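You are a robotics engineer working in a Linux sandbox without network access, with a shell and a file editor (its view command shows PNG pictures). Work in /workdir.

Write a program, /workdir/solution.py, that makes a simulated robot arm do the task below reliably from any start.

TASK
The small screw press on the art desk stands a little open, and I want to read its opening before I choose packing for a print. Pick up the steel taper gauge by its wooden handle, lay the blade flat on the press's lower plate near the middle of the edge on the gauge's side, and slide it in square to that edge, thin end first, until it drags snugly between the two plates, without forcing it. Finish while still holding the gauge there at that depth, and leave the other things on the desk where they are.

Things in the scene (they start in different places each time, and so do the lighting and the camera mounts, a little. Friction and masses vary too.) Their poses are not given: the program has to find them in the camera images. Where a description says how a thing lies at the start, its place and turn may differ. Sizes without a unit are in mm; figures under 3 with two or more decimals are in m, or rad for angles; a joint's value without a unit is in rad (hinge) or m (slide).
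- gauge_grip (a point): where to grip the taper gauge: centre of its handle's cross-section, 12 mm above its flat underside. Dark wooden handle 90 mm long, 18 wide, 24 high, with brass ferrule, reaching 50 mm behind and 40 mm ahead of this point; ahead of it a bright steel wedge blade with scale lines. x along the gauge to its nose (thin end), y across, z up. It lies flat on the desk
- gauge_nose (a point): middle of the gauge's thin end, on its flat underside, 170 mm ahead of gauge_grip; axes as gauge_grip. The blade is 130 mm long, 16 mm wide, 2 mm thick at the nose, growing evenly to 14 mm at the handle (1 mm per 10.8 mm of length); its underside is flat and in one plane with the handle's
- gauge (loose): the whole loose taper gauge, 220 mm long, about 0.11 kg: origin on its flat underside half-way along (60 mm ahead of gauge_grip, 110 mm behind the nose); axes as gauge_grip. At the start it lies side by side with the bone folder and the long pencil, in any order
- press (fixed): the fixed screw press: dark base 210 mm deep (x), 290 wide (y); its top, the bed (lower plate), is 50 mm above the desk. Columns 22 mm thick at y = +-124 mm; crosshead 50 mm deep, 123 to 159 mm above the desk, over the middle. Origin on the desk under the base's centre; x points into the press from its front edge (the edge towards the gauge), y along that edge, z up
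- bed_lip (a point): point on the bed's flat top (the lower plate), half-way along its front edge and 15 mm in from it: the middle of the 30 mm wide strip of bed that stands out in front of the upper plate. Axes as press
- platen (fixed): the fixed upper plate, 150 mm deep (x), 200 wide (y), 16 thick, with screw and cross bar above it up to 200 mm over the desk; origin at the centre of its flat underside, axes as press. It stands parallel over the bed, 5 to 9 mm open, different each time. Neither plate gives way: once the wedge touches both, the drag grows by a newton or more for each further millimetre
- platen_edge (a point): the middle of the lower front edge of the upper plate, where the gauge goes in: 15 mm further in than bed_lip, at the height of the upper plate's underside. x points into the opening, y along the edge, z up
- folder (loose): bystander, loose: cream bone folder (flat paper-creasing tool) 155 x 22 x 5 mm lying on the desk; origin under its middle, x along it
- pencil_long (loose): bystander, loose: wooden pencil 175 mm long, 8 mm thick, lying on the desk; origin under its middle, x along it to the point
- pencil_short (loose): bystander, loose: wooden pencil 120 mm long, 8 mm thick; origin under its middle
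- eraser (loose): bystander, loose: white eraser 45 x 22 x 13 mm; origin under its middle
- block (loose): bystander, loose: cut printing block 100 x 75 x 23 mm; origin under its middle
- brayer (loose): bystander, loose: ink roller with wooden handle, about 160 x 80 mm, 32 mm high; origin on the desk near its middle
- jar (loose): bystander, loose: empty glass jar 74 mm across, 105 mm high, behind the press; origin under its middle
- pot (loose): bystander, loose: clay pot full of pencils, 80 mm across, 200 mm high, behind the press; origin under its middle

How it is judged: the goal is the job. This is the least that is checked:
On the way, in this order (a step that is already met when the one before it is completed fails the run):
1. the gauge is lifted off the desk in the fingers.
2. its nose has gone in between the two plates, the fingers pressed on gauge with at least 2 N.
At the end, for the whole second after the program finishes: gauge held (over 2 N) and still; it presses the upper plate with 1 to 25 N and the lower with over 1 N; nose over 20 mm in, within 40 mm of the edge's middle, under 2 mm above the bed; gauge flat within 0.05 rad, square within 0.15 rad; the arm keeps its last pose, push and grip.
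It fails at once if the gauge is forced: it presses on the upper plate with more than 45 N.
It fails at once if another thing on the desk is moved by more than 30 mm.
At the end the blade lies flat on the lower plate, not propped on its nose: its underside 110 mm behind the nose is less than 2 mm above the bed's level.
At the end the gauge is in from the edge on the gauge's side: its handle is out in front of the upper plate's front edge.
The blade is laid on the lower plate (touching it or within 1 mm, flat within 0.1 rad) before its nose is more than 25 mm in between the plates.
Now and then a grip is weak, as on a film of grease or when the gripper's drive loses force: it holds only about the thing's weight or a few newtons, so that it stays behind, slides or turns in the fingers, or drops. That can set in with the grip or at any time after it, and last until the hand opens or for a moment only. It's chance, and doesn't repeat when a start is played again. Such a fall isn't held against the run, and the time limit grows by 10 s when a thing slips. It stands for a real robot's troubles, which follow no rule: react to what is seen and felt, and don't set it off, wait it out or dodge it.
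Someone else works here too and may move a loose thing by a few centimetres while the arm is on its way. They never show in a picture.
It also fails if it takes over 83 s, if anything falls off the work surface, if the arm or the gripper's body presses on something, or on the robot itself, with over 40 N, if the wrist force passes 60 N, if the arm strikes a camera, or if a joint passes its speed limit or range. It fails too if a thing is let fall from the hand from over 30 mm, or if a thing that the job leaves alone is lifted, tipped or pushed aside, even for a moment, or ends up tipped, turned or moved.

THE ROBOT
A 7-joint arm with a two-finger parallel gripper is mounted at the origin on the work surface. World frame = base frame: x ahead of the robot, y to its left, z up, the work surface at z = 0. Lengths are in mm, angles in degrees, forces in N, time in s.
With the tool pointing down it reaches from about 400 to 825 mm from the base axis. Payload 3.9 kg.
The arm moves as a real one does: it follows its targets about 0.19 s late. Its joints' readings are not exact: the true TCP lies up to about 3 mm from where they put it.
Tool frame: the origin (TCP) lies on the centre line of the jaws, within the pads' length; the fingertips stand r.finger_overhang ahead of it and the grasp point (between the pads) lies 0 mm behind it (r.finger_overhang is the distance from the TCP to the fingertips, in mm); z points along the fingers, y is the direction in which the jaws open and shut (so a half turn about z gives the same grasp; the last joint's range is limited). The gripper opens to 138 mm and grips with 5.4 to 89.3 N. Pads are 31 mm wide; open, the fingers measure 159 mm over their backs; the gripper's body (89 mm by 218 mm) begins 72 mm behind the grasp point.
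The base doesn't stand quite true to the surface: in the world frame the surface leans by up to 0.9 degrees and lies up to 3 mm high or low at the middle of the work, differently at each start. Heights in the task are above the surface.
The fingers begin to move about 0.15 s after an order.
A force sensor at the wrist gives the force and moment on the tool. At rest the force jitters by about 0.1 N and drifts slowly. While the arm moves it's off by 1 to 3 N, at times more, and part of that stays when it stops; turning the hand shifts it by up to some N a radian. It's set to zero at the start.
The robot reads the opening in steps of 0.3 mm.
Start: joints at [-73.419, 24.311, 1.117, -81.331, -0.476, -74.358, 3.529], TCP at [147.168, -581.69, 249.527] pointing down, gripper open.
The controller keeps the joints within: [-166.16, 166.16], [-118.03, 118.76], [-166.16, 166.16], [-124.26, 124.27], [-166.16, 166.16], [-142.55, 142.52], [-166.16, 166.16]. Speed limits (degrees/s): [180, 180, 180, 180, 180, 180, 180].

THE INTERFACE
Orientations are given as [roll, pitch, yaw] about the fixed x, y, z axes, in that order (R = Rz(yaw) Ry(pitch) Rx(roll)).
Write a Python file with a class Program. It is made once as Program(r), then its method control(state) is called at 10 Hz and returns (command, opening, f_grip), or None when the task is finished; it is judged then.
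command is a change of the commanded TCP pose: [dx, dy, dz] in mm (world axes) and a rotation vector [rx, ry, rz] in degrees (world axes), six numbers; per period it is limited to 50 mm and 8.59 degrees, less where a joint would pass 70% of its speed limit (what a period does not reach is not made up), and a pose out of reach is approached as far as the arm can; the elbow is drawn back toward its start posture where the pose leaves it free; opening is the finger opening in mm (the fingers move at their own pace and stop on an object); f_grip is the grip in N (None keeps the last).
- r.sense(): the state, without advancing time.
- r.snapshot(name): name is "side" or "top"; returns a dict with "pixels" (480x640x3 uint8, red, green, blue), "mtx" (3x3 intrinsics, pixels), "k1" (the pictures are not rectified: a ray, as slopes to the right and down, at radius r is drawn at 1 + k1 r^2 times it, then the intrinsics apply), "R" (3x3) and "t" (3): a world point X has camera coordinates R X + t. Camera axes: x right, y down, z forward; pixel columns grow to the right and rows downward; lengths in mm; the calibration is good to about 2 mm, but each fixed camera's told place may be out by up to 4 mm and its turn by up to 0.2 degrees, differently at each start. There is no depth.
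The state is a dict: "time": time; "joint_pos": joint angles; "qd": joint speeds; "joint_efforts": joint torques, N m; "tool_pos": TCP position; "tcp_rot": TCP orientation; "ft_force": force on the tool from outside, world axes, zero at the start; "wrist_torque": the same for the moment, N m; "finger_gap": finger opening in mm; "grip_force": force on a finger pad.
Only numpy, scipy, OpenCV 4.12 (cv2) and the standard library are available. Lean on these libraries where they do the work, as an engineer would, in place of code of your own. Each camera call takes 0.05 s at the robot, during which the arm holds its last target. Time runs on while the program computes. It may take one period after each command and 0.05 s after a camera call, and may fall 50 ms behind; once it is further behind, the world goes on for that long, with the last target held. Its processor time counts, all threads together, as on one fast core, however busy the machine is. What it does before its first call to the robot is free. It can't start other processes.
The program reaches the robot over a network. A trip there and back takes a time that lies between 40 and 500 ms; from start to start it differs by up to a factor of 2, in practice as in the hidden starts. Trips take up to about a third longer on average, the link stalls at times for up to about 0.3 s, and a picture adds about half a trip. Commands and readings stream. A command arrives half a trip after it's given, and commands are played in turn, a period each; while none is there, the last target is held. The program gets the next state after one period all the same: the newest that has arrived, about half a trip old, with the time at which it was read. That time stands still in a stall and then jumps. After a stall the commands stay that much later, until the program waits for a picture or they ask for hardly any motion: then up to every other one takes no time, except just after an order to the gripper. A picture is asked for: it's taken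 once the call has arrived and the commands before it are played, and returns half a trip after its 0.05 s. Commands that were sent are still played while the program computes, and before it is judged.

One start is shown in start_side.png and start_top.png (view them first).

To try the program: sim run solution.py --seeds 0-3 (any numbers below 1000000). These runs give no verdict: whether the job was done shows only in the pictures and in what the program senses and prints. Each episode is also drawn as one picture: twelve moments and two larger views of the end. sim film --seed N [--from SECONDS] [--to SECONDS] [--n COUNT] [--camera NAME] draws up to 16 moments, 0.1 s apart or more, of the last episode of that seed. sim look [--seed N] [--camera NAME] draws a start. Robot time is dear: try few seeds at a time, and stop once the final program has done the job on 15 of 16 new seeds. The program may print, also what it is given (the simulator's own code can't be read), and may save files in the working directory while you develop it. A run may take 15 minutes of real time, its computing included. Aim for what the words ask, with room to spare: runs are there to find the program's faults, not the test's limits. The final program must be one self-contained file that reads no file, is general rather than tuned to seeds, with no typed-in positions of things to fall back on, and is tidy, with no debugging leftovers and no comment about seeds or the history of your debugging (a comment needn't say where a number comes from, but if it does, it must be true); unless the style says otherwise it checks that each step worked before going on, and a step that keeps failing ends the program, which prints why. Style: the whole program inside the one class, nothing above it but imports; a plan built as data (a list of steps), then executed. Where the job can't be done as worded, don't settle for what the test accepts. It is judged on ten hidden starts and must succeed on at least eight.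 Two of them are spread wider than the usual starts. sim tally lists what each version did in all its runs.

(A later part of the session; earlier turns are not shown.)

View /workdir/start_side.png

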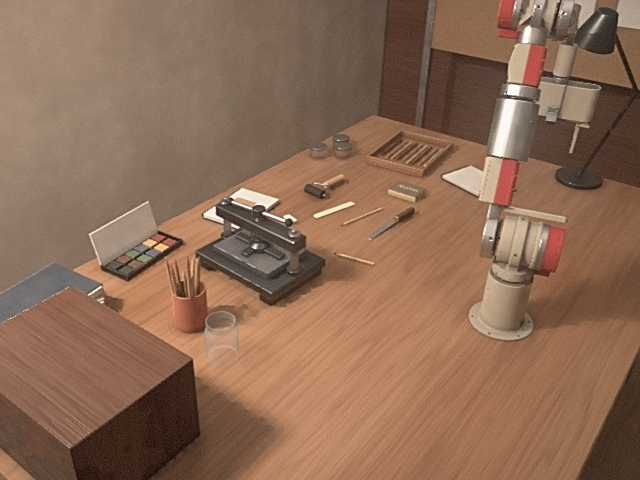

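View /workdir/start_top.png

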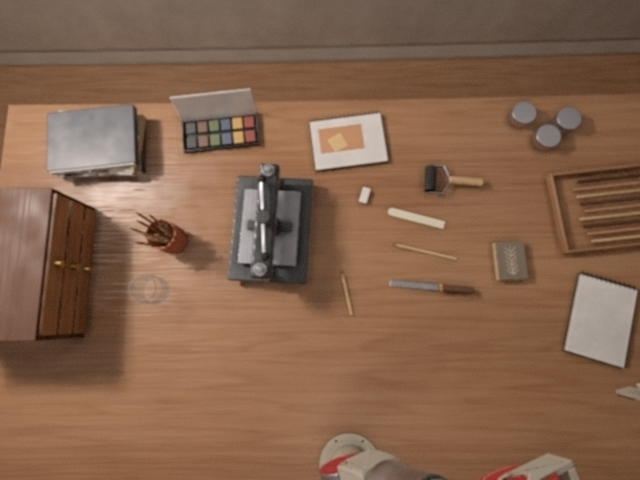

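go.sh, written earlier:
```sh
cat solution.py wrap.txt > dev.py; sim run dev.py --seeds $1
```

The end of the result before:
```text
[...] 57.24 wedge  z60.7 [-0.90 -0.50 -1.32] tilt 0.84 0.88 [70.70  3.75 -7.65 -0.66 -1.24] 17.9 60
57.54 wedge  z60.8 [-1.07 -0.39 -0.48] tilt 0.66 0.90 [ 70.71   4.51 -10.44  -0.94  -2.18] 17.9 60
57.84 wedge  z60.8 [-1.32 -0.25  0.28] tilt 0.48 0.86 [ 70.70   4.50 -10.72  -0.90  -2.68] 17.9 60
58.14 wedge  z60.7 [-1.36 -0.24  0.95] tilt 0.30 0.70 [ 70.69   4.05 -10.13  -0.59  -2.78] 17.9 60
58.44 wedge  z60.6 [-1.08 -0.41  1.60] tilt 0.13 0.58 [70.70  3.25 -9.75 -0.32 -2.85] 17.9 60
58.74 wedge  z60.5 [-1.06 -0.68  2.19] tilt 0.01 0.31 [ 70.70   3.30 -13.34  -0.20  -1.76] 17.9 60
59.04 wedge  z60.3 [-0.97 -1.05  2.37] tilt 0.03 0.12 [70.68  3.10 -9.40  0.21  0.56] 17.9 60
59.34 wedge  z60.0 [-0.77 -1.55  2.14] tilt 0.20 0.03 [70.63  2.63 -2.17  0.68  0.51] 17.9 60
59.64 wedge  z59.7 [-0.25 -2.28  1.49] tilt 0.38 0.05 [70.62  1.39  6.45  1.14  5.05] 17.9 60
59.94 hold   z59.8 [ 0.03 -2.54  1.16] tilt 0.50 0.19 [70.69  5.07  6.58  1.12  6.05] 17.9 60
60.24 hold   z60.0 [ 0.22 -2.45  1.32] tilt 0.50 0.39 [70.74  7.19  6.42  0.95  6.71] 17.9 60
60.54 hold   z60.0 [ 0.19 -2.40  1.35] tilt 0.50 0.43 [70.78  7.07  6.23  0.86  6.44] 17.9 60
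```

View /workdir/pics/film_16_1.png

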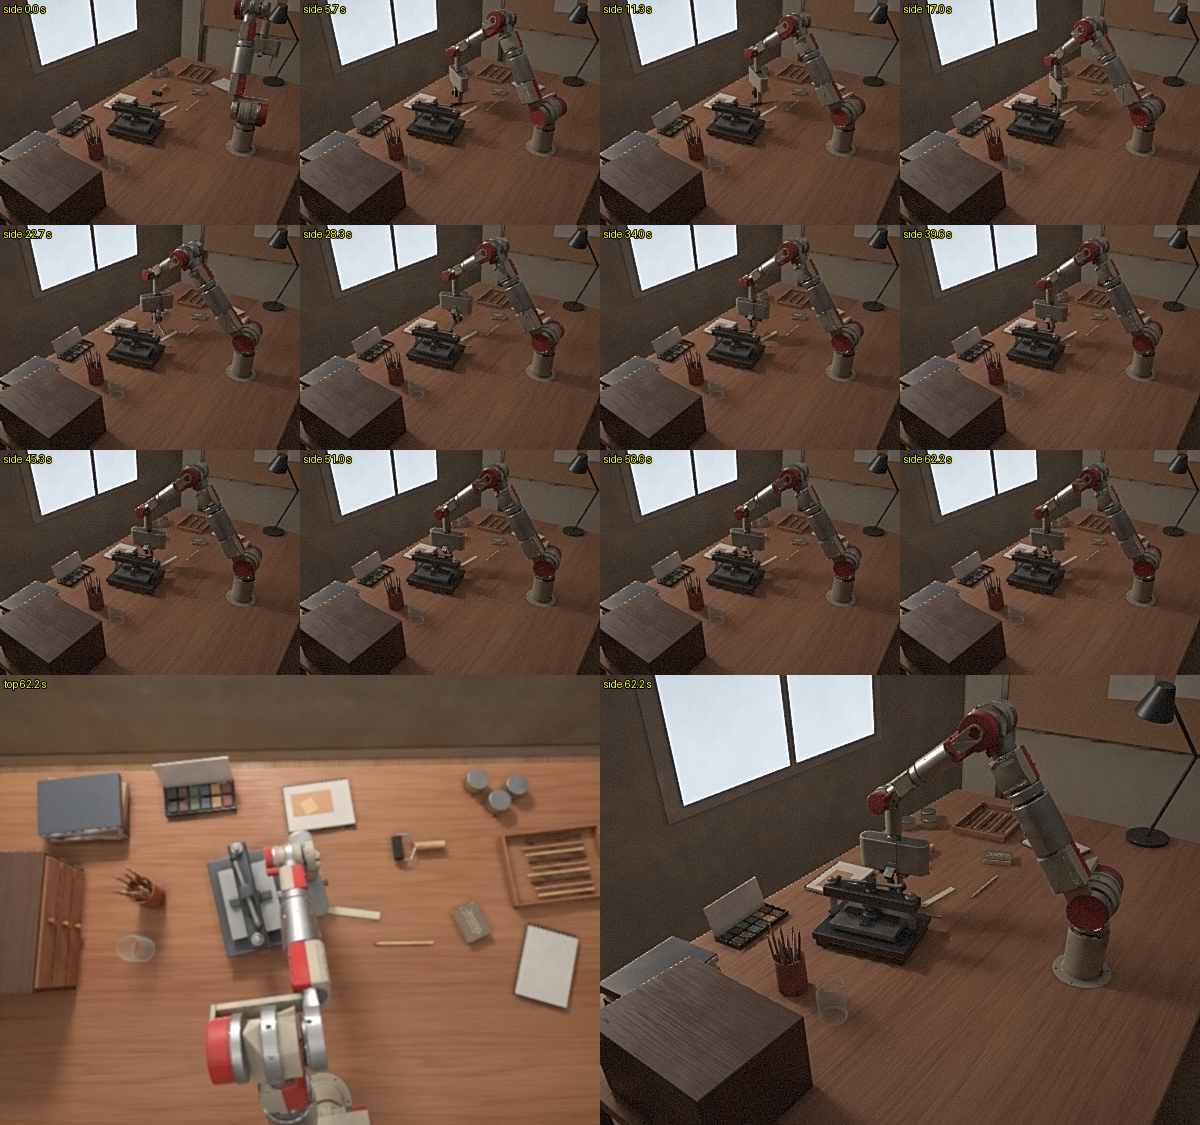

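```bash
cd /workdir; python3 show.py 562_200 3 4 46 | cut -c1-130
```

View /workdir/m.png

```text
4.20 hover  z134.1 [-10.41  -3.35  36.57] tilt -0.00 -0.14 [-0.15  1.31 -0.09  0.08 -0.05  0.03] 46.1 0
4.50 hover  z120.8 [-3.81 -1.04 55.77] tilt -0.00 -0.33 [-2.16  2.24  1.21  0.06  0.18  0.01] 46.1 0
4.80 hover  z80.2 [-2.50 -2.19 15.17] tilt -0.00 -0.13 [-0.12  1.65 -0.43  0.05 -0.03  0.02] 46.1 0
5.10 hover  z66.3 [-2.91 -3.13  1.30] tilt -0.00 -0.07 [-0.44  1.97 -0.00  0.04  0.01  0.02] 46.1 0
5.40 hover  z63.8 [-5.06  0.48 -1.18] tilt -0.00 -0.17 [-0.58  1.54  0.03  0.06 -0.00  0.02] 46.1 0
5.70 hover  z64.8 [-3.13  0.48 -0.20] tilt -0.00 -0.09 [-0.90  1.64 -0.10  0.04  0.01  0.02] 46.1 0
6.00 hover  z65.3 [-2.29  0.15  0.27] tilt -0.00 -0.05 [-1.20  1.45  0.21  0.04  0.01  0.03] 46.1 0
6.30 hover  z65.4 [-2.11  0.12  0.40] tilt -0.00 -0.04 [-0.92  1.66  0.02  0.04  0.02  0.03] 46.1 0
6.60 hover  z65.4 [-1.79  0.94  0.38] tilt -0.00 0.03 [-0.70  1.84 -0.21  0.04  0.01  0.02] 46.1 0
6.90 hover  z65.3 [-0.69  5.77  0.31] tilt -0.00 0.16 [-0.75  2.02 -0.07  0.06  0.04  0.03] 46.1 0
7.20 hover  z65.4 [-1.16  3.83  0.39] tilt -0.00 0.01 [-0.97  1.87 -0.35  0.04  0.01  0.03] 46.1 0
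7.50 hover  z65.4 [-2.62 -2.98  0.39] tilt -0.00 -0.03 [-0.76  1.67  0.52  0.05  0.01  0.03] 46.1 0
7.80 hover  z65.4 [-2.14 -0.74  0.41] tilt -0.00 -0.01 [-0.76  1.62  0.91  0.05  0.00  0.02] 46.1 0
8.10 hover  z65.4 [-1.55  2.19  0.43] tilt -0.00 -0.02 [-0.35  1.55  0.32  0.05  0.01  0.01] 46.1 0
8.40 hover  z65.4 [-1.91  0.36  0.40] tilt -0.00 -0.03 [-0.34  1.52  0.34  0.04  0.01  0.02] 46.1 0
8.70 hover  z65.4 [-1.44 -0.02  0.32] tilt -0.01 -0.03 [-0.69  1.68  0.17  0.04  0.01  0.03] 46.1 0
9.00 hover  z65.4 [-1.36  0.09  0.40] tilt -0.00 -0.00 [-0.72  1.59 -0.04  0.03  0.01  0.02] 46.1 0
9.30 hover  z65.0 [-0.23 -0.11 -0.01] tilt -0.00 -0.01 [-0.43  1.78  0.21  0.03 -0.00  0.03] 46.1 0
9.60 hover  z65.0 [-0.10  0.18  0.00] tilt -0.00 -0.01 [-0.50  1.71  0.21  0.04  0.01  0.03] 46.1 0
9.90 confirm z65.0 [-0.13  0.16 -0.01] tilt -0.00 -0.01 [-0.60  1.62  0.21  0.04  0.00  0.02] 46.1 0
10.88 descend z65.0 [-0.12  0.12  9.99] tilt -0.00 -0.01 [ 0.05  0.07 -0.02  0.00 -0.01 -0.00] 46.1 0
11.18 descend z62.2 [ 0.42  0.01 17.22] tilt -0.00 -0.01 [-0.08 -0.17  0.32 -0.01 -0.02  0.00] 46.1 0
11.47 descend z51.0 [ 3.60 -0.35 10.48] tilt -0.00 0.17 [ 0.75 -0.38 -0.99 -0.01 -0.01 -0.01] 46.1 0
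11.78 descend z43.5 [0.23 0.08 7.46] tilt -0.00 -0.01 [ 0.16  0.13 -0.48 -0.01  0.01  0.00] 46.1 0
12.07 descend z38.6 [-0.04  0.15  7.12] tilt -0.00 -0.01 [ 0.52 -0.00 -0.50  0.00  0.00 -0.00] 46.1 0
12.38 descend z34.0 [-0.10  0.17  7.03] tilt -0.00 -0.01 [-0.01 -0.34 -0.15  0.00 -0.00  0.00] 46.1 0
12.68 descend z29.5 [-0.09  0.16  7.04] tilt -0.00 -0.01 [ 0.01  0.49  0.86  0.00 -0.01  0.00] 46.1 0
12.97 descend z25.0 [-0.08  0.15  3.05] tilt -0.00 -0.01 [ 0.41  0.09  0.22  0.00 -0.00 -0.00] 46.1 0
13.28 descend z22.2 [-0.12  0.17  0.24] tilt -0.00 -0.01 [ 0.09  0.09 -0.07 -0.01 -0.00 -0.00] 46.1 0
13.57 descend z22.0 [-0.24  0.17  0.46] tilt -0.00 -0.01 [ 0.01 -0.03  0.01 -0.00 -0.00 -0.01] 46.1 0
13.88 descend z21.8 [-0.45  0.19  1.79] tilt -0.00 -0.02 [ 0.27 -0.04 -0.06 -0.01 -0.00  0.01] 46.1 0
14.18 descend z20.7 [-0.24  0.17  2.23] tilt -0.00 -0.01 [ 0.28  0.17  0.18 -0.00 -0.00  0.00] 46.1 0
14.47 descend z19.4 [0.08 0.12 2.42] tilt -0.00 -0.00 [-0.25  0.36 -0.43 -0.01 -0.00  0.00] 46.1 0
14.78 descend z18.1 [0.44 0.07 2.62] tilt -0.00 0.01 [ 0.22  0.13 -0.44 -0.00 -0.01  0.00] 46.1 0
15.07 descend z16.2 [-0.32  0.20  2.24] tilt -0.00 -0.02 [ 0.20 -0.14 -0.19 -0.01 -0.01  0.00] 46.1 0
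15.38 descend z14.8 [-0.15  0.17  2.33] tilt -0.00 -0.01 [ 0.29 -0.48 -0.41 -0.01 -0.00 -0.01] 46.1 0
15.68 descend z13.4 [-0.10  0.18  2.35] tilt -0.00 -0.01 [-0.20 -0.17 -0.44 -0.01 -0.00  0.00] 46.1 0
15.97 descend z11.8 [-0.14  0.15  2.30] tilt -0.00 -0.01 [-0.28 -0.21 -0.36 -0.00  0.00  0.01] 46.1 0
16.27 descend z10.3 [-0.11  0.16  2.35] tilt -0.00 -0.01 [-0.24  0.07 -0.24 -0.01 -0.00  0.01] 46.1 0
16.57 descend z10.2 [-0.09  0.17 -2.53] tilt -0.00 -0.04 [-1.80  0.51  7.82  0.20  0.60  0.00] 46.1 4
16.88 descend z10.1 [-0.10  0.15 -5.09] tilt -0.00 -0.05 [-2.12  0.41  8.84  0.20  0.64 -0.00] 46.1 5
17.18 descend z10.1 [-0.15  0.18 -5.09] tilt -0.00 -0.06 [ 0.43 -0.19  6.28  0.03  0.02 -0.00] 46.1 3
17.48 descend z10.2 [-0.13  0.19 -5.06] tilt -0.00 -0.05 [ 0.37 -0.12  6.41  0.03  0.02  0.00] 46.1 3
17.77 grasp  z10.2 [-0.13  0.19 -5.06] tilt -0.00 -0.05 [ 0.43 -0.19  6.29  0.02  0.03  0.00] 46.1 3
18.07 grasp  z10.0 [-2.43  2.77 -5.20] tilt -0.00 -0.21 [-1.95  0.07  6.16  0.03  0.45 -0.00] 17.9 62
18.38 lift   z10.0 [ -2.40   2.76 -10.88] tilt -0.00 -0.20 [-1.94  0.13  6.85  0.23  0.37 -0.01] 17.9 61
18.68 lift   z10.0 [ -2.41   2.77 -31.30] tilt -0.00 -0.21 [-0.30 -0.21  5.02  0.17 -0.01 -0.01] 17.9 61
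18.98 lift   z24.3 [ -5.26   2.94 -34.16] tilt -0.00 -0.34 [-0.66  0.83 -1.88 -0.01  0.04 -0.00] 17.9 60
19.27 lift   z49.5 [  0.30   0.19 -10.51] tilt -0.00 0.00 [ 1.06 -0.23 -1.41 -0.01  0.01  0.00] 17.9 60
19.57 lift   z59.3 [-0.30 -0.63 -0.73] tilt -0.00 -0.03 [ 0.17 -0.11 -1.54  0.01  0.00 -0.00] 17.9 60
19.88 carry  z59.9 [-0.43 -0.78 -0.20] tilt -0.00 -0.05 [ 0.00 -0.26 -1.66  0.00  0.00 -0.01] 17.9 60
20.86 carry  z60.0 [-0.16 -1.41 -1.12] tilt -0.00 0.00 [-0.05 -0.56 -1.75 -0.00  0.01 -0.00] 17.9 60
21.16 carry  z61.2 [ 0.28 -3.90 -1.91] tilt -0.00 0.11 [ 0.69  0.02 -2.22 -0.01 -0.02  0.01] 17.9 60
21.46 carry  z65.5 [ 0.35 -8.02 -0.31] tilt -0.00 0.24 [-0.14 -0.08 -1.07 -0.02  0.00  0.01] 17.9 60
21.76 carry  z70.7 [ 0.87 -8.24  1.76] tilt -0.00 0.46 [ 0.73 -0.57 -1.20 -0.01 -0.01  0.01] 17.9 60
22.06 carry  z73.5 [ 0.31 -8.20  1.39] tilt -0.00 0.40 [ 1.67 -1.14 -1.47 -0.03 -0.01  0.00] 17.9 60
22.36 carry  z76.5 [ 0.33 -7.67  1.40] tilt -0.00 0.33 [ 0.42 -1.44 -1.71 -0.03 -0.00 -0.00] 17.9 60
22.66 carry  z79.5 [ 0.34 -6.60  1.86] tilt -0.00 0.18 [ 1.09 -2.32 -0.74 -0.04  0.00 -0.01] 17.9 60
22.96 carry  z82.2 [ 0.36 -5.03  2.85] tilt -0.00 0.01 [ 1.24 -0.93 -0.49 -0.04  0.00 -0.01] 17.9 60
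23.26 carry  z84.3 [ 0.32 -2.99  4.33] tilt -0.00 -0.12 [ 0.42 -1.21 -1.56 -0.06  0.01 -0.02] 17.9 60
23.56 carry  z84.7 [ 0.07 -1.95  4.75] tilt -0.00 -0.17 [ 0.02 -1.70 -1.70 -0.10  0.02 -0.03] 17.9 60
23.86 carry  z81.1 [ 2.37 -0.58  1.10] tilt -0.00 0.01 [ 0.58 -1.52 -1.10 -0.04 -0.03 -0.02] 17.9 60
24.16 carry  z79.7 [ 0.45  0.12 -0.26] tilt -0.00 -0.00 [ 0.06 -1.70 -1.39 -0.05  0.01 -0.02] 17.9 60
24.46 carry  z80.0 [0.03 0.16 0.06] tilt -0.00 -0.01 [ 0.22 -1.61 -1.42 -0.05  0.01 -0.02] 17.9 60
24.76 carry  z80.0 [-0.10  0.12  0.03] tilt -0.00 -0.01 [ 0.33 -1.50 -1.51 -0.05  0.00 -0.02] 17.9 60
25.06 carry  z80.0 [-0.14  0.12  0.03] tilt -0.00 -0.01 [ 0.28 -1.47 -1.59 -0.05 -0.00 -0.02] 17.9 60
25.36 carry  z80.0 [-0.11  0.11  0.00] tilt -0.00 -0.01 [ 0.33 -1.49 -1.51 -0.05  0.00 -0.02] 17.9 60
25.66 carry  z80.0 [-0.14  0.13 -0.00] tilt -0.00 -0.01 [ 0.29 -1.56 -1.46 -0.05 -0.00 -0.02] 17.9 60
25.96 carry  z80.0 [-0.12  0.13 -0.00] tilt -0.00 -0.01 [ 0.35 -1.49 -1.53 -0.05  0.00 -0.02] 17.9 60
26.26 carry  z80.0 [-0.12  0.13 -0.00] tilt -0.00 -0.01 [ 0.46 -1.45 -1.54 -0.05  0.01 -0.03] 17.9 60
26.56 carry  z80.0 [-0.13  0.14  0.00] tilt -0.00 -0.01 [ 0.34 -1.58 -1.59 -0.05 -0.00 -0.02] 17.9 60
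26.86 carry  z80.0 [-0.12  0.12  0.01] tilt -0.00 -0.01 [ 0.49 -1.50 -1.47 -0.05  0.00 -0.02] 17.9 60
27.16 carry  z80.0 [-0.13  0.14 -0.02] tilt -0.00 -0.01 [ 0.50 -1.50 -1.60 -0.05 -0.00 -0.02] 17.9 60
28.14 lay    z80.0 [ 0.15 -1.02 -0.01] tilt -0.00 -0.01 [-65.30   0.06   0.04   0.01  -0.05] 17.9 60
28.44 lay    z80.0 [  3.34 -15.17  -0.00] tilt -0.00 -0.01 [-65.25   0.31   0.02  -0.02  -0.17] 17.9 60
28.74 lay    z80.0 [  6.12 -31.22   0.04] tilt -0.00 0.02 [-60.58   0.36   0.33  -0.07   0.28] 17.9 60
29.04 lay    z80.1 [  5.72 -25.55   0.06] tilt -0.00 -0.02 [-40.41   0.01  -0.35   0.05  -0.78] 17.9 60
29.34 lay    z80.1 [ 1.90 -7.07  0.09] tilt -0.00 -0.02 [-20.32   0.34   0.08  -0.00   0.51] 17.9 60
29.64 lay    z80.0 [-0.21  3.77 -0.02] tilt -0.00 -0.03 [-9.28  0.82 -0.12 -0.06 -0.26] 17.9 60
29.94 lay    z80.0 [-0.24  0.07 -0.01] tilt -0.00 -0.00 [-12.88   0.00   0.01  -0.02  -0.07] 17.9 60
30.24 lay    z80.0 [-0.16 -0.06  0.91] tilt -0.00 -0.01 [-13.02  -0.16  -0.05   0.00  -0.01] 17.9 60
30.54 lay    z79.9 [-0.10  0.10  3.55] tilt -0.00 -0.01 [-12.88  -0.03   0.05   0.03  -0.08] 17.9 60
30.84 lay    z79.0 [0.14 0.16 5.27] tilt -0.00 0.01 [-12.88  -0.06   0.09   0.04  -0.16] 17.9 60
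31.14 lay    z77.8 [0.54 0.14 6.85] tilt -0.00 0.05 [-12.98   0.03  -0.16  -0.02   0.05] 17.9 60
31.44 lay    z74.0 [0.24 0.15 4.99] tilt -0.00 0.02 [-12.90   0.05   0.76   0.07   0.08] 17.9 60
31.74 lay    z70.0 [-0.09  0.16  2.04] tilt -0.00 -0.01 [-12.82   0.16   0.27   0.01   0.38] 17.9 60
32.04 lay    z68.5 [-0.11  0.14  1.64] tilt -0.00 -0.01 [-12.84  -0.06   0.17   0.05   0.06] 17.9 60
32.34 lay    z67.5 [-0.12  0.14  1.64] tilt -0.00 -0.01 [-12.83  -0.12   0.24   0.04   0.20] 17.9 60
32.64 lay    z66.4 [-0.10  0.12  1.64] tilt -0.00 -0.01 [-12.86  -0.05   0.13   0.08   0.13] 17.9 60
32.94 lay    z65.4 [-0.11  0.13  1.64] tilt -0.00 -0.01 [-12.85  -0.23   0.54   0.12   0.08] 17.9 60
33.24 lay    z64.3 [-0.12  0.13  1.62] tilt -0.00 -0.01 [-12.85   0.13   0.61   0.07   0.35] 17.9 60
33.54 lay    z63.3 [-0.12  0.16  1.62] tilt -0.00 -0.01 [-12.82  -0.34   0.36   0.09   0.46] 17.9 60
33.84 lay    z62.2 [-0.12  0.12  1.65] tilt -0.00 -0.01 [-12.86  -0.17   0.22   0.07   0.20] 17.9 60
34.14 lay    z61.1 [-0.13  0.14  1.61] tilt -0.00 -0.01 [-12.83   0.25   0.09  -0.04   0.01] 17.9 60
34.44 lay    z60.1 [-0.11  0.16  1.63] tilt -0.00 -0.01 [-12.82   0.16   0.34   0.02   0.14] 17.9 60
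34.74 lay    z59.2 [-0.06  0.14  1.12] tilt 0.03 -0.01 [-12.85   0.22   1.14   0.07   0.31] 17.9 60
35.04 lay    z58.7 [ 0.23  0.19 -1.12] tilt 0.19 -0.02 [-12.86   0.45   4.09   0.12   0.02] 17.9 60
35.34 enter  z58.6 [ 0.76 -3.14 -1.42] tilt 0.19 0.06 [-12.93  -0.20   4.86   0.22   0.14] 17.9 60
35.64 enter  z58.4 [ 1.04 -6.47 -1.86] tilt 0.19 0.13 [-12.94   0.29   6.29   0.25  -0.23] 17.9 60
35.94 enter  z57.9 [ 0.64 -9.24 -2.78] tilt 0.19 0.16 [-12.25   1.56   8.85   0.45  -0.03] 17.9 60
36.24 enter  z57.2 [ 0.26 -9.47 -3.92] tilt 0.19 0.13 [-9.09  1.90  8.82  0.43  0.23] 17.9 60
36.54 enter  z57.5 [-0.04 -9.43 -4.08] tilt 0.19 0.12 [-5.68  1.55  7.52  0.33 -0.10] 17.9 60
36.84 enter  z57.7 [-0.15 -9.37 -4.23] tilt 0.19 0.12 [-2.31  1.97  6.49  0.21  0.10] 17.9 60
37.14 enter  z57.9 [-0.23 -9.44 -4.37] tilt 0.19 0.15 [ 0.95  1.63  6.30  0.21 -0.17] 17.9 60
37.44 enter  z58.7 [-0.52 -7.46 -3.78] tilt 0.19 0.15 [ 6.24  0.28  1.70  0.14 -0.14] 17.9 60
37.74 enter  z61.5 [ 0.59 -4.86 -0.97] tilt 0.19 0.20 [11.83 -0.03 -0.43 -0.03 -0.27] 17.9 60
38.04 enter  z62.4 [ 0.89 -4.11  0.00] tilt 0.19 0.22 [15.20 -0.23 -0.13  0.07  0.22] 17.9 60
38.34 wedge  z62.4 [ 0.56 -2.29  0.07] tilt 0.19 0.18 [18.61  0.46  0.09 -0.08 -0.33] 17.9 60
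38.64 wedge  z62.3 [ 0.48 -1.73  0.05] tilt 0.19 0.16 [20.74  0.18 -0.05 -0.05 -0.38] 17.9 60
38.94 wedge  z62.3 [ 0.48 -1.70  0.05] tilt 0.19 0.16 [22.33 -0.06  0.15 -0.00 -0.07] 17.9 60
39.24 wedge  z62.3 [ 0.42 -2.17  0.09] tilt 0.19 0.18 [23.52 -0.13  0.33  0.07 -0.11] 17.9 60
39.54 wedge  z62.2 [ 0.44 -2.41  0.08] tilt 0.19 0.19 [24.94  0.03  0.31  0.03 -0.08] 17.9 60
39.84 wedge  z62.1 [ 0.46 -2.38  0.06] tilt 0.19 0.19 [26.60 -0.20  0.03  0.06  0.10] 17.9 60
40.14 wedge  z62.1 [ 0.46 -2.12  0.06] tilt 0.19 0.17 [28.43 -0.33 -0.02 -0.03  0.15] 17.9 60
40.44 wedge  z62.0 [ 0.47 -2.09  0.07] tilt 0.19 0.16 [30.11 -0.17  0.15  0.04  0.20] 17.9 60
40.74 wedge  z62.0 [ 0.44 -2.50  0.11] tilt 0.19 0.19 [31.34 -0.05 -0.01 -0.00 -0.11] 17.9 60
41.04 wedge  z61.9 [ 0.44 -2.50  0.08] tilt 0.19 0.19 [32.99 -0.08  0.33  0.06 -0.34] 17.9 60
41.34 wedge  z61.9 [ 0.45 -2.42  0.10] tilt 0.19 0.19 [34.67  0.11  0.46  0.01 -0.36] 17.9 60
41.64 wedge  z61.9 [ 0.46 -2.33  0.07] tilt 0.19 0.19 [36.39 -0.05 -0.10  0.04  0.16] 17.9 60
41.94 wedge  z61.8 [ 0.45 -2.18  0.05] tilt 0.19 0.17 [38.14 -0.01  0.29  0.01  0.00] 17.9 60
42.24 wedge  z61.7 [ 0.45 -2.08  0.02] tilt 0.19 0.17 [39.87  0.17  0.33  0.03  0.20] 17.9 60
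42.54 wedge  z61.7 [ 0.42 -2.45  0.06] tilt 0.19 0.20 [41.13 -0.14  0.25  0.07 -0.03] 17.9 60
42.84 wedge  z61.6 [ 0.41 -2.54  0.05] tilt 0.19 0.20 [42.67  0.40 -0.40 -0.00  0.19] 17.9 60
43.14 wedge  z61.5 [ 0.35 -2.28  0.03] tilt 0.19 0.18 [44.47  0.13 -0.60 -0.02  0.40] 17.9 60
43.44 wedge  z61.4 [ 0.37 -2.27  0.05] tilt 0.19 0.18 [46.06  0.12 -1.00  0.03  0.16] 17.9 60
43.74 wedge  z61.4 [ 0.40 -2.20  0.12] tilt 0.19 0.18 [47.62  0.49 -1.41 -0.04  0.11] 17.9 60
44.04 wedge  z61.3 [ 0.33 -2.52  0.16] tilt 0.19 0.19 [48.74  0.52 -1.18 -0.02  0.01] 17.9 60
44.34 wedge  z61.2 [ 0.32 -2.13  0.17] tilt 0.19 0.19 [50.51  0.68 -1.50 -0.03 -0.22] 17.9 60
44.64 wedge  z61.1 [ 0.33 -1.98  0.21] tilt 0.19 0.19 [51.98  0.65 -1.87 -0.05 -0.21] 17.9 60
44.94 wedge  z60.9 [ 0.33 -1.83  0.25] tilt 0.19 0.17 [53.47  0.84 -1.93 -0.12 -0.06] 17.9 60
45.24 wedge  z60.8 [ 0.35 -1.67  0.26] tilt 0.19 0.17 [54.96  0.59 -1.53 -0.03  0.33] 17.9 60
45.54 wedge  z60.6 [ 0.38 -1.70  0.24] tilt 0.19 0.17 [56.33  0.32 -1.40 -0.03 -0.34] 17.9 60
45.84 wedge  z60.5 [ 0.39 -2.08  0.31] tilt 0.19 0.19 [57.27  0.91 -0.87 -0.11  0.12] 17.9 60
```

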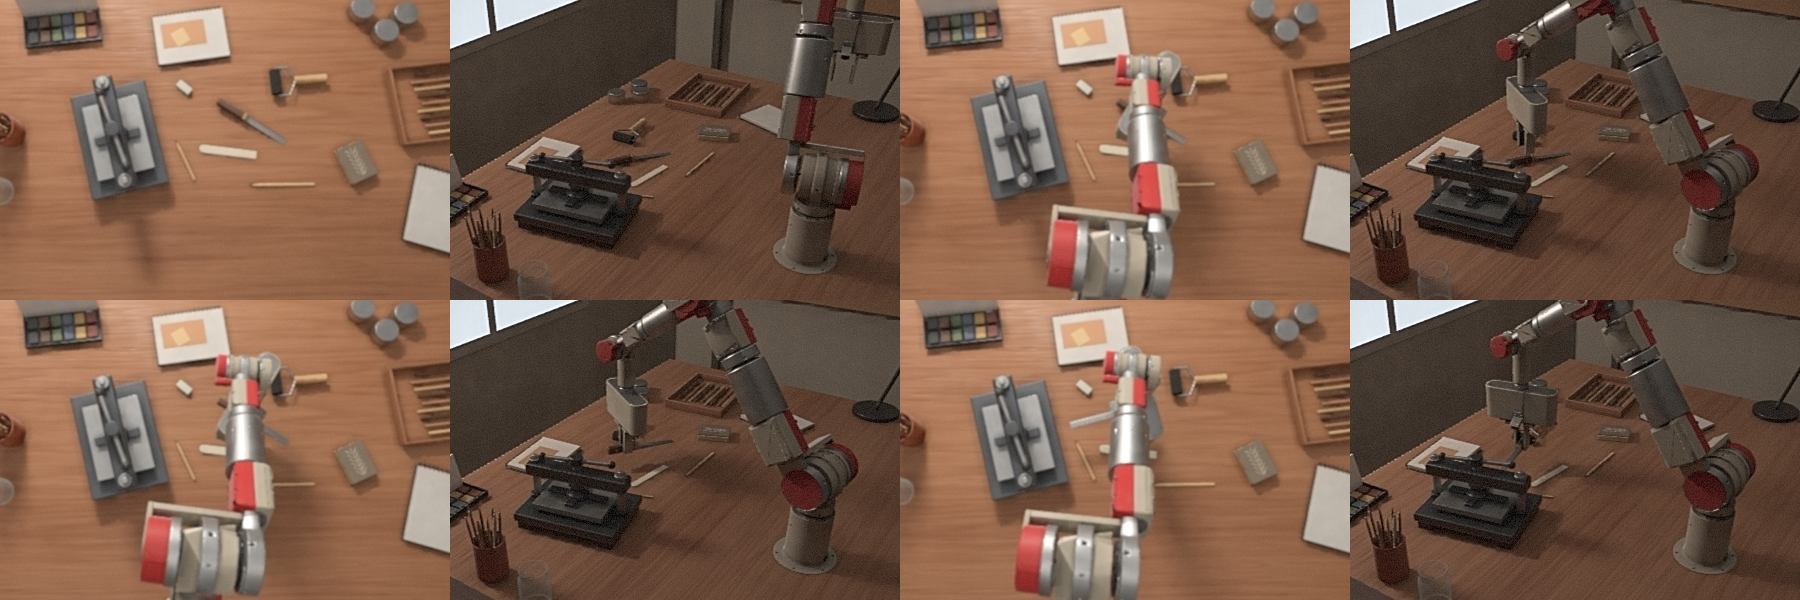

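```bash
cd /workdir; python3 - <<'E'
import pickle,glob,numpy as np
np.set_printoptions(precision=2,suppress=True)
for f in sorted(glob.glob('data/c*.pkl')): s=pickle.load(open(f,'rb'))['s']; print(s['tool_pos'],s['tcp_rot'])
s=open('solution.py').read()
def rep(a,b):
    global s
    assert s.count(a)==1,a
    s=s.replace(a,b)
def block(a,b,new):
    global s
    i=s.index(a); j=s.index(b,i); s=s[:i]+new+s[j:]
rep('''    GRIP_FORCE = 60.0
''','''    GRIP_FORCE = 75.0
''')
rep('''    ABOVE_BED = 20.0
''','''    ABOVE_BED = 23.0
    LANDING_TILT = 2.0    # nose down, so that the blade is laid without the hand having to rise
''')
rep("BED_LOAD = 1.0 ","BED_LOAD = 1.5 ")
rep('''        self.state = None
        self.wrenches = deque(maxlen=8)
''','''        self.state, self.fresh = None, True
        self.wrenches = deque(maxlen=12)
''')
rep('''        self.desk_z = self.grip_height = self.nose_reach = self.wedge_depth = None
''','''        self.desk_z = self.grip_height = self.grip_tilt = self.nose_reach = None
        self.drag_onset, self.levelled = None, False
''')
rep('''        if self.state is None or state["time"] > self.state["time"]:
''','''        self.fresh = self.state is None or state["time"] > self.state["time"]
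        if self.fresh:
''')
rep('''            self.Step("hold", self.hold, [], "wedge"),
''','''            self.Step("level", self.level_blade, [self.regrip], "wedge"),
            self.Step("hold", self.hold, [self.regrip], "wedge"),
            self.Step("verify", self.verify_snug, [self.ease_out], "wedge"),
''')
block('    def descend(self):','    def lift(self):','''    def descend(self):
        """Straddles the handle and feels for the desk with the fingertips."""
        tips = self.r.finger_overhang
        self.zero = self.wrench(4)
        yield from self.move(self.at_height(tips + 34), speed=60)
        blocked = yield from self.creep(tips + 9, 15, lambda load: load[2] > 6)
        self.require(blocked is None, "a finger landed on something")
        touch = yield from self.creep(tips - 14, 5, lambda load: load[2] > 3.5)
        self.require(touch is not None, "the fingertips did not find the desk")
        self.require(touch - tips < 11, "a finger landed on something")
        self.desk_z = touch - tips
        yield from self.move(self.at_height(touch + 4))

    def grasp(self):
        closed = yield from self.close_fingers()
        self.grip_height = closed["tool_pos"][2] - self.desk_z
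        self.grip_tilt = closed["tcp_rot"][1]

''')
block('    def lay_blade(self):','    # ------------------------------------------------------------------ recovery','''    def lay_blade(self):
        """Lowers the nose onto the bed's lip, then the rest of the blade."""
        dip = self.nose_reach * np.radians(self.LANDING_TILT)
        expected = self.desk_z + self.BED_HEIGHT + self.grip_height + dip
        side = np.cross(self.UP, self.inward)

        def on_bed(load):
            return load[3:] @ side < -0.08

        self.zero = self.wrench(4)
        yield from self.move(self.press_pose(-self.PLATEN_EDGE - 14, self.LANDING_TILT), speed=70)
        yield from self.settle()
        self.require(self.drag() < 3, "the nose ran into the press")
        self.zero = self.wrench(2)
        touch = yield from self.creep(expected + 7, 9, lambda load: on_bed(load / 2))
        if touch is None:
            touch = yield from self.creep(expected - 14, 4.5, on_bed)
        self.require(touch is not None, "the nose did not find the bed")
        self.require(touch - expected < 15, "the nose landed too high")
        self.zero = np.mean(list(self.wrenches)[-8:-2], axis=0)

        pitch = self.LANDING_TILT + self.estimate_pitch(touch - expected)
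        yield from self.move(self.target - np.r_[0, 0, 0, 0, self.facing * pitch])
        yield from self.wait(4)
        flat = touch - self.nose_reach * np.radians(pitch)
        yield from self.move(self.at_height(min(flat + 3, self.target[2])), speed=8)
        touch = yield from self.creep(flat - 7, 2, on_bed)
        self.require(touch is not None, "the blade does not rest on the bed")
        self.levelled = False

    def enter(self):
        """Slides the nose along the bed and in between the plates."""
        for _ in range(80):
            if self.depth() > 17:
                return
            yield self.slide(10 if self.depth(self.target[:3]) < 17 else self.SLIDE_SPEED)
            self.check_gauge_present()
            self.require(self.net_drag(3) < 3, "the nose is caught at the opening")
        raise self.Fault("the nose does not advance")

    def wedge(self):
        """Slides on until the blade drags between the plates."""
        self.drag_onset = None
        for _ in range(220):
            if self.net_drag() > 0.7 * self.SNUG_DRAG:
                return
            yield self.push()
            self.watch_for_slip(15)
        raise self.Fault("the drag does not build up")

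    def level_blade(self):
        """Tilts the blade about the upper plate's edge until the plates no longer pry at it.

        The tilt goes one way only: rocking would work the wedge in tighter than its drag shows.
        """
        for _ in range(4):
            yield self.push()
        way = 0 if self.levelled else np.sign(self.edge_moment())
        strongest, quiet = 0.0, 0
        for _ in range(130):
            prying = way * self.edge_moment() / max(self.drag(3), 2)
            strongest = max(strongest, prying)
            tilted = prying > max(0.025, strongest / 2)
            quiet = 0 if tilted or self.drag() < 0.8 * self.SNUG_DRAG else quiet + 1
            if quiet >= 3:
                self.levelled = True
                return
            yield self.push(dip=0.35 * way * tilted)
            self.watch_for_slip(35)
        raise self.Fault("the blade does not settle flat")

    def hold(self):
        yield from self.wait(9)
        self.check_grip()

    def verify_snug(self):
        """Checks the drag, and that no prying moment forces the blade against the plates."""
        yield from self.wait(1)
        drag, lift, moment = self.drag(4), self.load(4)[2], self.edge_moment()
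        lever = self.BED_EDGE - self.PLATEN_EDGE if moment > 0 else self.depth()
        squeeze = 1000 * abs(moment) / lever - lift
        self.require(0.6 < drag / self.SNUG_DRAG < 1.8, f"the drag is {drag:.1f} N")
        self.require(squeeze < 16 and -3.5 < lift < 7, "the blade pries at the plates")

''')
rep("    SNUG_DRAG = 4.0\n","    SLIDE_SPEED, SNUG_DRAG = 5.0, 4.0\n")
block('    def regrip(self):','    def check_gauge_present','''    def ease_out(self):
        """Draws the wedge back until it is free."""
        yield from self.move(self.target - np.r_[11 * self.inward, 0, 0], speed=15)
        yield from self.settle()

    def regrip(self):
        """Takes a fresh grip on the handle while the plates hold the blade."""
        self.check_gauge_present()
        self.require(self.depth() > 20, "the plates would not hold the gauge")
        if self.drag_onset is not None:
            wedged_at = min(self.depth(), self.drag_onset + 3)
        else:
            wedged_at = min(self.depth(), (self.SHALLOWEST + self.DEEPEST) / 2)
        back = (self.depth(self.target[:3]) - wedged_at) * self.inward
        self.opening = 32.0
        yield from self.wait(4)
        yield from self.move(self.target - np.r_[back, 0, 0], speed=40)
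        yield from self.settle()
        self.zero = self.wrench(3) - np.r_[self.GAUGE_WEIGHT * self.UP, 0, 0, 0]
        self.levelled = False
        yield from self.close_fingers()

    # ------------------------------------------------------------------ hand and force

    def close_fingers(self):
        """Grips the handle; returns the state in which the fingers met it."""
        self.opening, self.grip_force = 0.0, self.GRIP_FORCE
        closed = None
        for waited in range(20):
            yield from self.wait(1)
            if closed is None and self.state["finger_gap"] < self.HANDLE_WIDTH + 3:
                closed = self.state
            if closed and waited > 5 and self.state["grip_force"] > 0.8 * self.GRIP_FORCE:
                break
        self.check_grip()
        return closed

''')
rep("    BED_EDGE, PLATEN_EDGE","    GAUGE_WEIGHT = 1.1\n    BED_EDGE, PLATEN_EDGE")
block('    def edge_moment(self):','    def estimate_pitch','''    def net_drag(self, count=2):
        """The drag beyond what sliding on one plate explains."""
        return self.drag(count) - 0.2 * abs(self.load(count)[2])

    def edge_moment(self):
        """The moment on the blade about the upper plate's edge, positive if it dips the nose."""
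        load = self.load(3)
        arm = ((self.depth() - self.nose_reach) * self.inward
               + (self.SENSOR_ABOVE + self.grip_height - 3) * self.UP)
        return (load[3:] + np.cross(arm / 1000, load[:3])) @ np.cross(self.UP, self.inward)

    def watch_for_slip(self, allowance):
        """The hand going on by more than the allowance after the drag has set in is a slip."""
        self.check_gauge_present()
        pulled_back = self.load(4)[3:] @ np.cross(self.UP, self.inward) > 0.1
        if self.net_drag(4) < (0.4 if pulled_back else 1.2):
            self.drag_onset = None
        elif self.drag_onset is None:
            self.drag_onset = self.depth()
        limit = self.DEEPEST + 14
        if self.drag_onset is not None:
            limit = min(limit, self.drag_onset + allowance)
            if self.depth() > self.drag_onset + 4:
                self.check_grip()
        self.require(self.depth() < limit, "the handle slides in the fingers")

    def push(self, dip=0.0):
        """One period of sliding in, the slower the more it drags."""
        return self.slide(self.SLIDE_SPEED * np.clip(1 - self.net_drag() / self.SNUG_DRAG, 0, 1), dip)

    def slide(self, speed, dip=0.0):
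        """One period along the bed, following its height and tilting about the upper plate's edge.

        The height changes only slowly, as the arm's joints stick and then jump.
        """
        rise = np.clip(0.15 * (self.load()[2] - self.BED_LOAD), -0.25, 0.25)
        rise += np.radians(dip) * (self.nose_reach - self.depth())
        velocity = np.r_[speed * self.inward + rise * self.UP, 0, self.facing * dip]
        return self.steer(self.target + self.fresh * self.PERIOD * velocity)

''')
block('    def settle(self):','    # ------------------------------------------------------------------ geometry','''    def settle(self):
        """Waits until the commands sent have been played and the hand is at rest."""
        began, anchor = self.state["time"], self.state
        for waited in range(25):
            yield from self.wait(1)
            now = self.state["time"]
            if np.linalg.norm(self.state["tool_pos"] - anchor["tool_pos"]) > 0.8:
                anchor = self.state
            if waited >= 6 and now - began > 0.65 and now - anchor["time"] > 0.25:
                return

    def arrive(self):
        """Settles after a long move and makes up for any part of it that was lost."""
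        for _ in range(4):
            yield from self.settle()
            rot = Rotation.from_euler("xyz", self.state["tcp_rot"], degrees=True)
            miss = self.state["tool_pos"] - self.sent_pos
            if (np.linalg.norm(miss) < 3.5 and abs(miss[2]) < 2
                    and np.degrees((rot * self.sent_rot.inv()).magnitude()) < 0.4):
                return
            goal = self.target
            self.adopt_measured_pose()
            yaw = goal[3] + (self.state["tcp_rot"][2] - goal[3] + 180) % 360 - 180
            self.target = np.r_[self.sent_pos, yaw, self.state["tcp_rot"][1]]
            yield from self.move(goal)
        raise self.Fault("the arm does not reach the pose")

    def creep(self, floor, speed, touching):
        """Descends to the floor height, pausing while no new reading comes in.

        Returns the height at which it touched, or None.
        """
        while self.target[2] > floor:
            z = self.target[2] - self.fresh * speed * self.PERIOD
            yield self.steer(self.at_height(max(z, floor)))
            if touching(self.load(1)):
                return self.state["tool_pos"][2]
        return None

''')
rep('''    def press_pose(self, nose_x):''','''    def press_pose(self, nose_x, dip=0.0):''')
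rep("np.r_[spot, z, self.insert_yaw, 0]","np.r_[spot, z, self.insert_yaw, self.grip_tilt + self.facing * dip]")
open('solution.py','w').write(s)
w=open('wrap.txt').read().replace("'wedge','hold','regrip')","'wedge','level','hold','verify','ease_out','regrip')")
open('wrap.txt','w').write(w)
E
sh go.sh 1-3
```

```text
[ 153.43 -577.77  240.66] [-179.72    0.82  -75.02]
[ 149.37 -581.63  248.96] [-179.58   -0.02  -76.07]
[ 148.23 -579.37  240.69] [-179.73    0.79  -75.83]
[ 153.83 -577.44  240.59] [-179.63    0.87  -75.19]
[ 154.42 -577.09  240.57] [-179.6     0.89  -75.08]
[ 153.96 -577.02  240.59] [-179.62    0.91  -75.11]
[ 152.92 -576.5   245.69] [-179.6     0.52  -75.45]
[ 148.44 -579.07  245.78] [-179.61    0.28  -75.6 ]
[ 148.69 -578.8   245.75] [-179.59    0.32  -75.64]
[ 149.45 -582.34  249.01] [-179.59   -0.15  -75.81]
[ 153.63 -577.32  245.69] [-179.58    0.35  -75.16]
[ 148.59 -578.51  245.74] [-179.59    0.38  -75.63]
seed 1: stopped at 83.00 s: out of time (83.0 s, 0.68 s of it while the program computed)
  peaks (forces smoothed over 0.04 s; joint_speed as a share of its limit): {'wrist_N': 13.51, 'joint_speed': 0.35}
  printed:
    16.3 s, grasp: the grip is only 3.1 N
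    71.4 s, verify: the drag is 9.9 N
    76.3 s, verify: the blade pries at the plates
seed 2: ran (54.27 s, 0.6 s of it while the program computed)
  peaks (forces smoothed over 0.04 s; joint_speed as a share of its limit): {'wrist_N': 12.31, 'joint_speed': 0.4}; upsets: ['gauge was moved 19 mm at 2.9 s']
  printed:
    7.4 s, confirm: the gauge is not seen where it was
    The gauge is snug, 44 mm in: roughly 6.1 mm open.
    583_278 gauge [ 551. -192.  251.] press yaw 78 desk -3.3 gh 10.9
    survey@0.0 hover@0.8 confirm@6.5 trk(0.40,16.0) trk(0.83,3.6) release@7.4 stand_aside@7.4 survey@10.0 hover@11.0 confirm@16.2 trk(0.25,1.4) trk(0.97,0.0) descend@17.2 grasp@22.9 lift@23.6 top(0.52@-8,lvl 0.51) side(0.46@0,lvl 0.46) carry@26.2 sight@31.6 top(0.71@-10,lvl 0.71) side(0.74@2,lvl 0.74) reach 166.0 lay@32.6 early 5.3 pitch 1.04 enter@39.7 wedge@43.3 level@49.7 hold@51.7 verify@52.6
    end depth,drag,Fz,M,lat [43.89  4.11  3.29  0.18  2.21] max drag 5.0 Fz range 1.0 4.4 tilt cmd -1.56 meas -0.98
seed 3: ran (54.14 s, 0.41 s of it while the program computed)
  peaks (forces smoothed over 0.04 s; joint_speed as a share of its limit): {'wrist_N': 12.79, 'joint_speed': 0.34}; upsets: ['gauge was moved 25 mm at 2.4 s']
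  printed:
    7.6 s, confirm: the gauge is not seen where it was
    The gauge is snug, 58 mm in: roughly 7.4 mm open.
    463_268 gauge [ 459. -268.   85.] press yaw 93 desk -4.7 gh 10.8
    survey@0.0 hover@0.9 confirm@6.7 trk(0.73,8.9) trk(0.94,4.0) release@7.6 stand_aside@7.6 survey@9.9 hover@10.9 confirm@15.4 trk(0.70,0.0) trk(0.95,0.0) descend@16.4 grasp@22.4 lift@23.1 top(0.91@4,lvl 0.91) side(0.66@-2,lvl 0.66) carry@25.7 sight@28.1 top(0.89@8,lvl 0.89) side(0.72@-2,lvl 0.72) reach 157.0 lay@29.1 early 1.2 pitch 0.00 enter@37.6 wedge@41.5 level@50.3 hold@51.6 verify@52.5
    end depth,drag,Fz,M,lat [58.12  5.99  2.09  0.23 -0.15] max drag 6.1 Fz range -0.3 11.2 tilt cmd -0.25 meas 0.01
seed 1 drawn, picture: /workdir/pics/film_19_1.png
seed 2 drawn, picture: /workdir/pics/film_19_2.png
seed 3 drawn, picture: /workdir/pics/film_19_3.png
3 run
```

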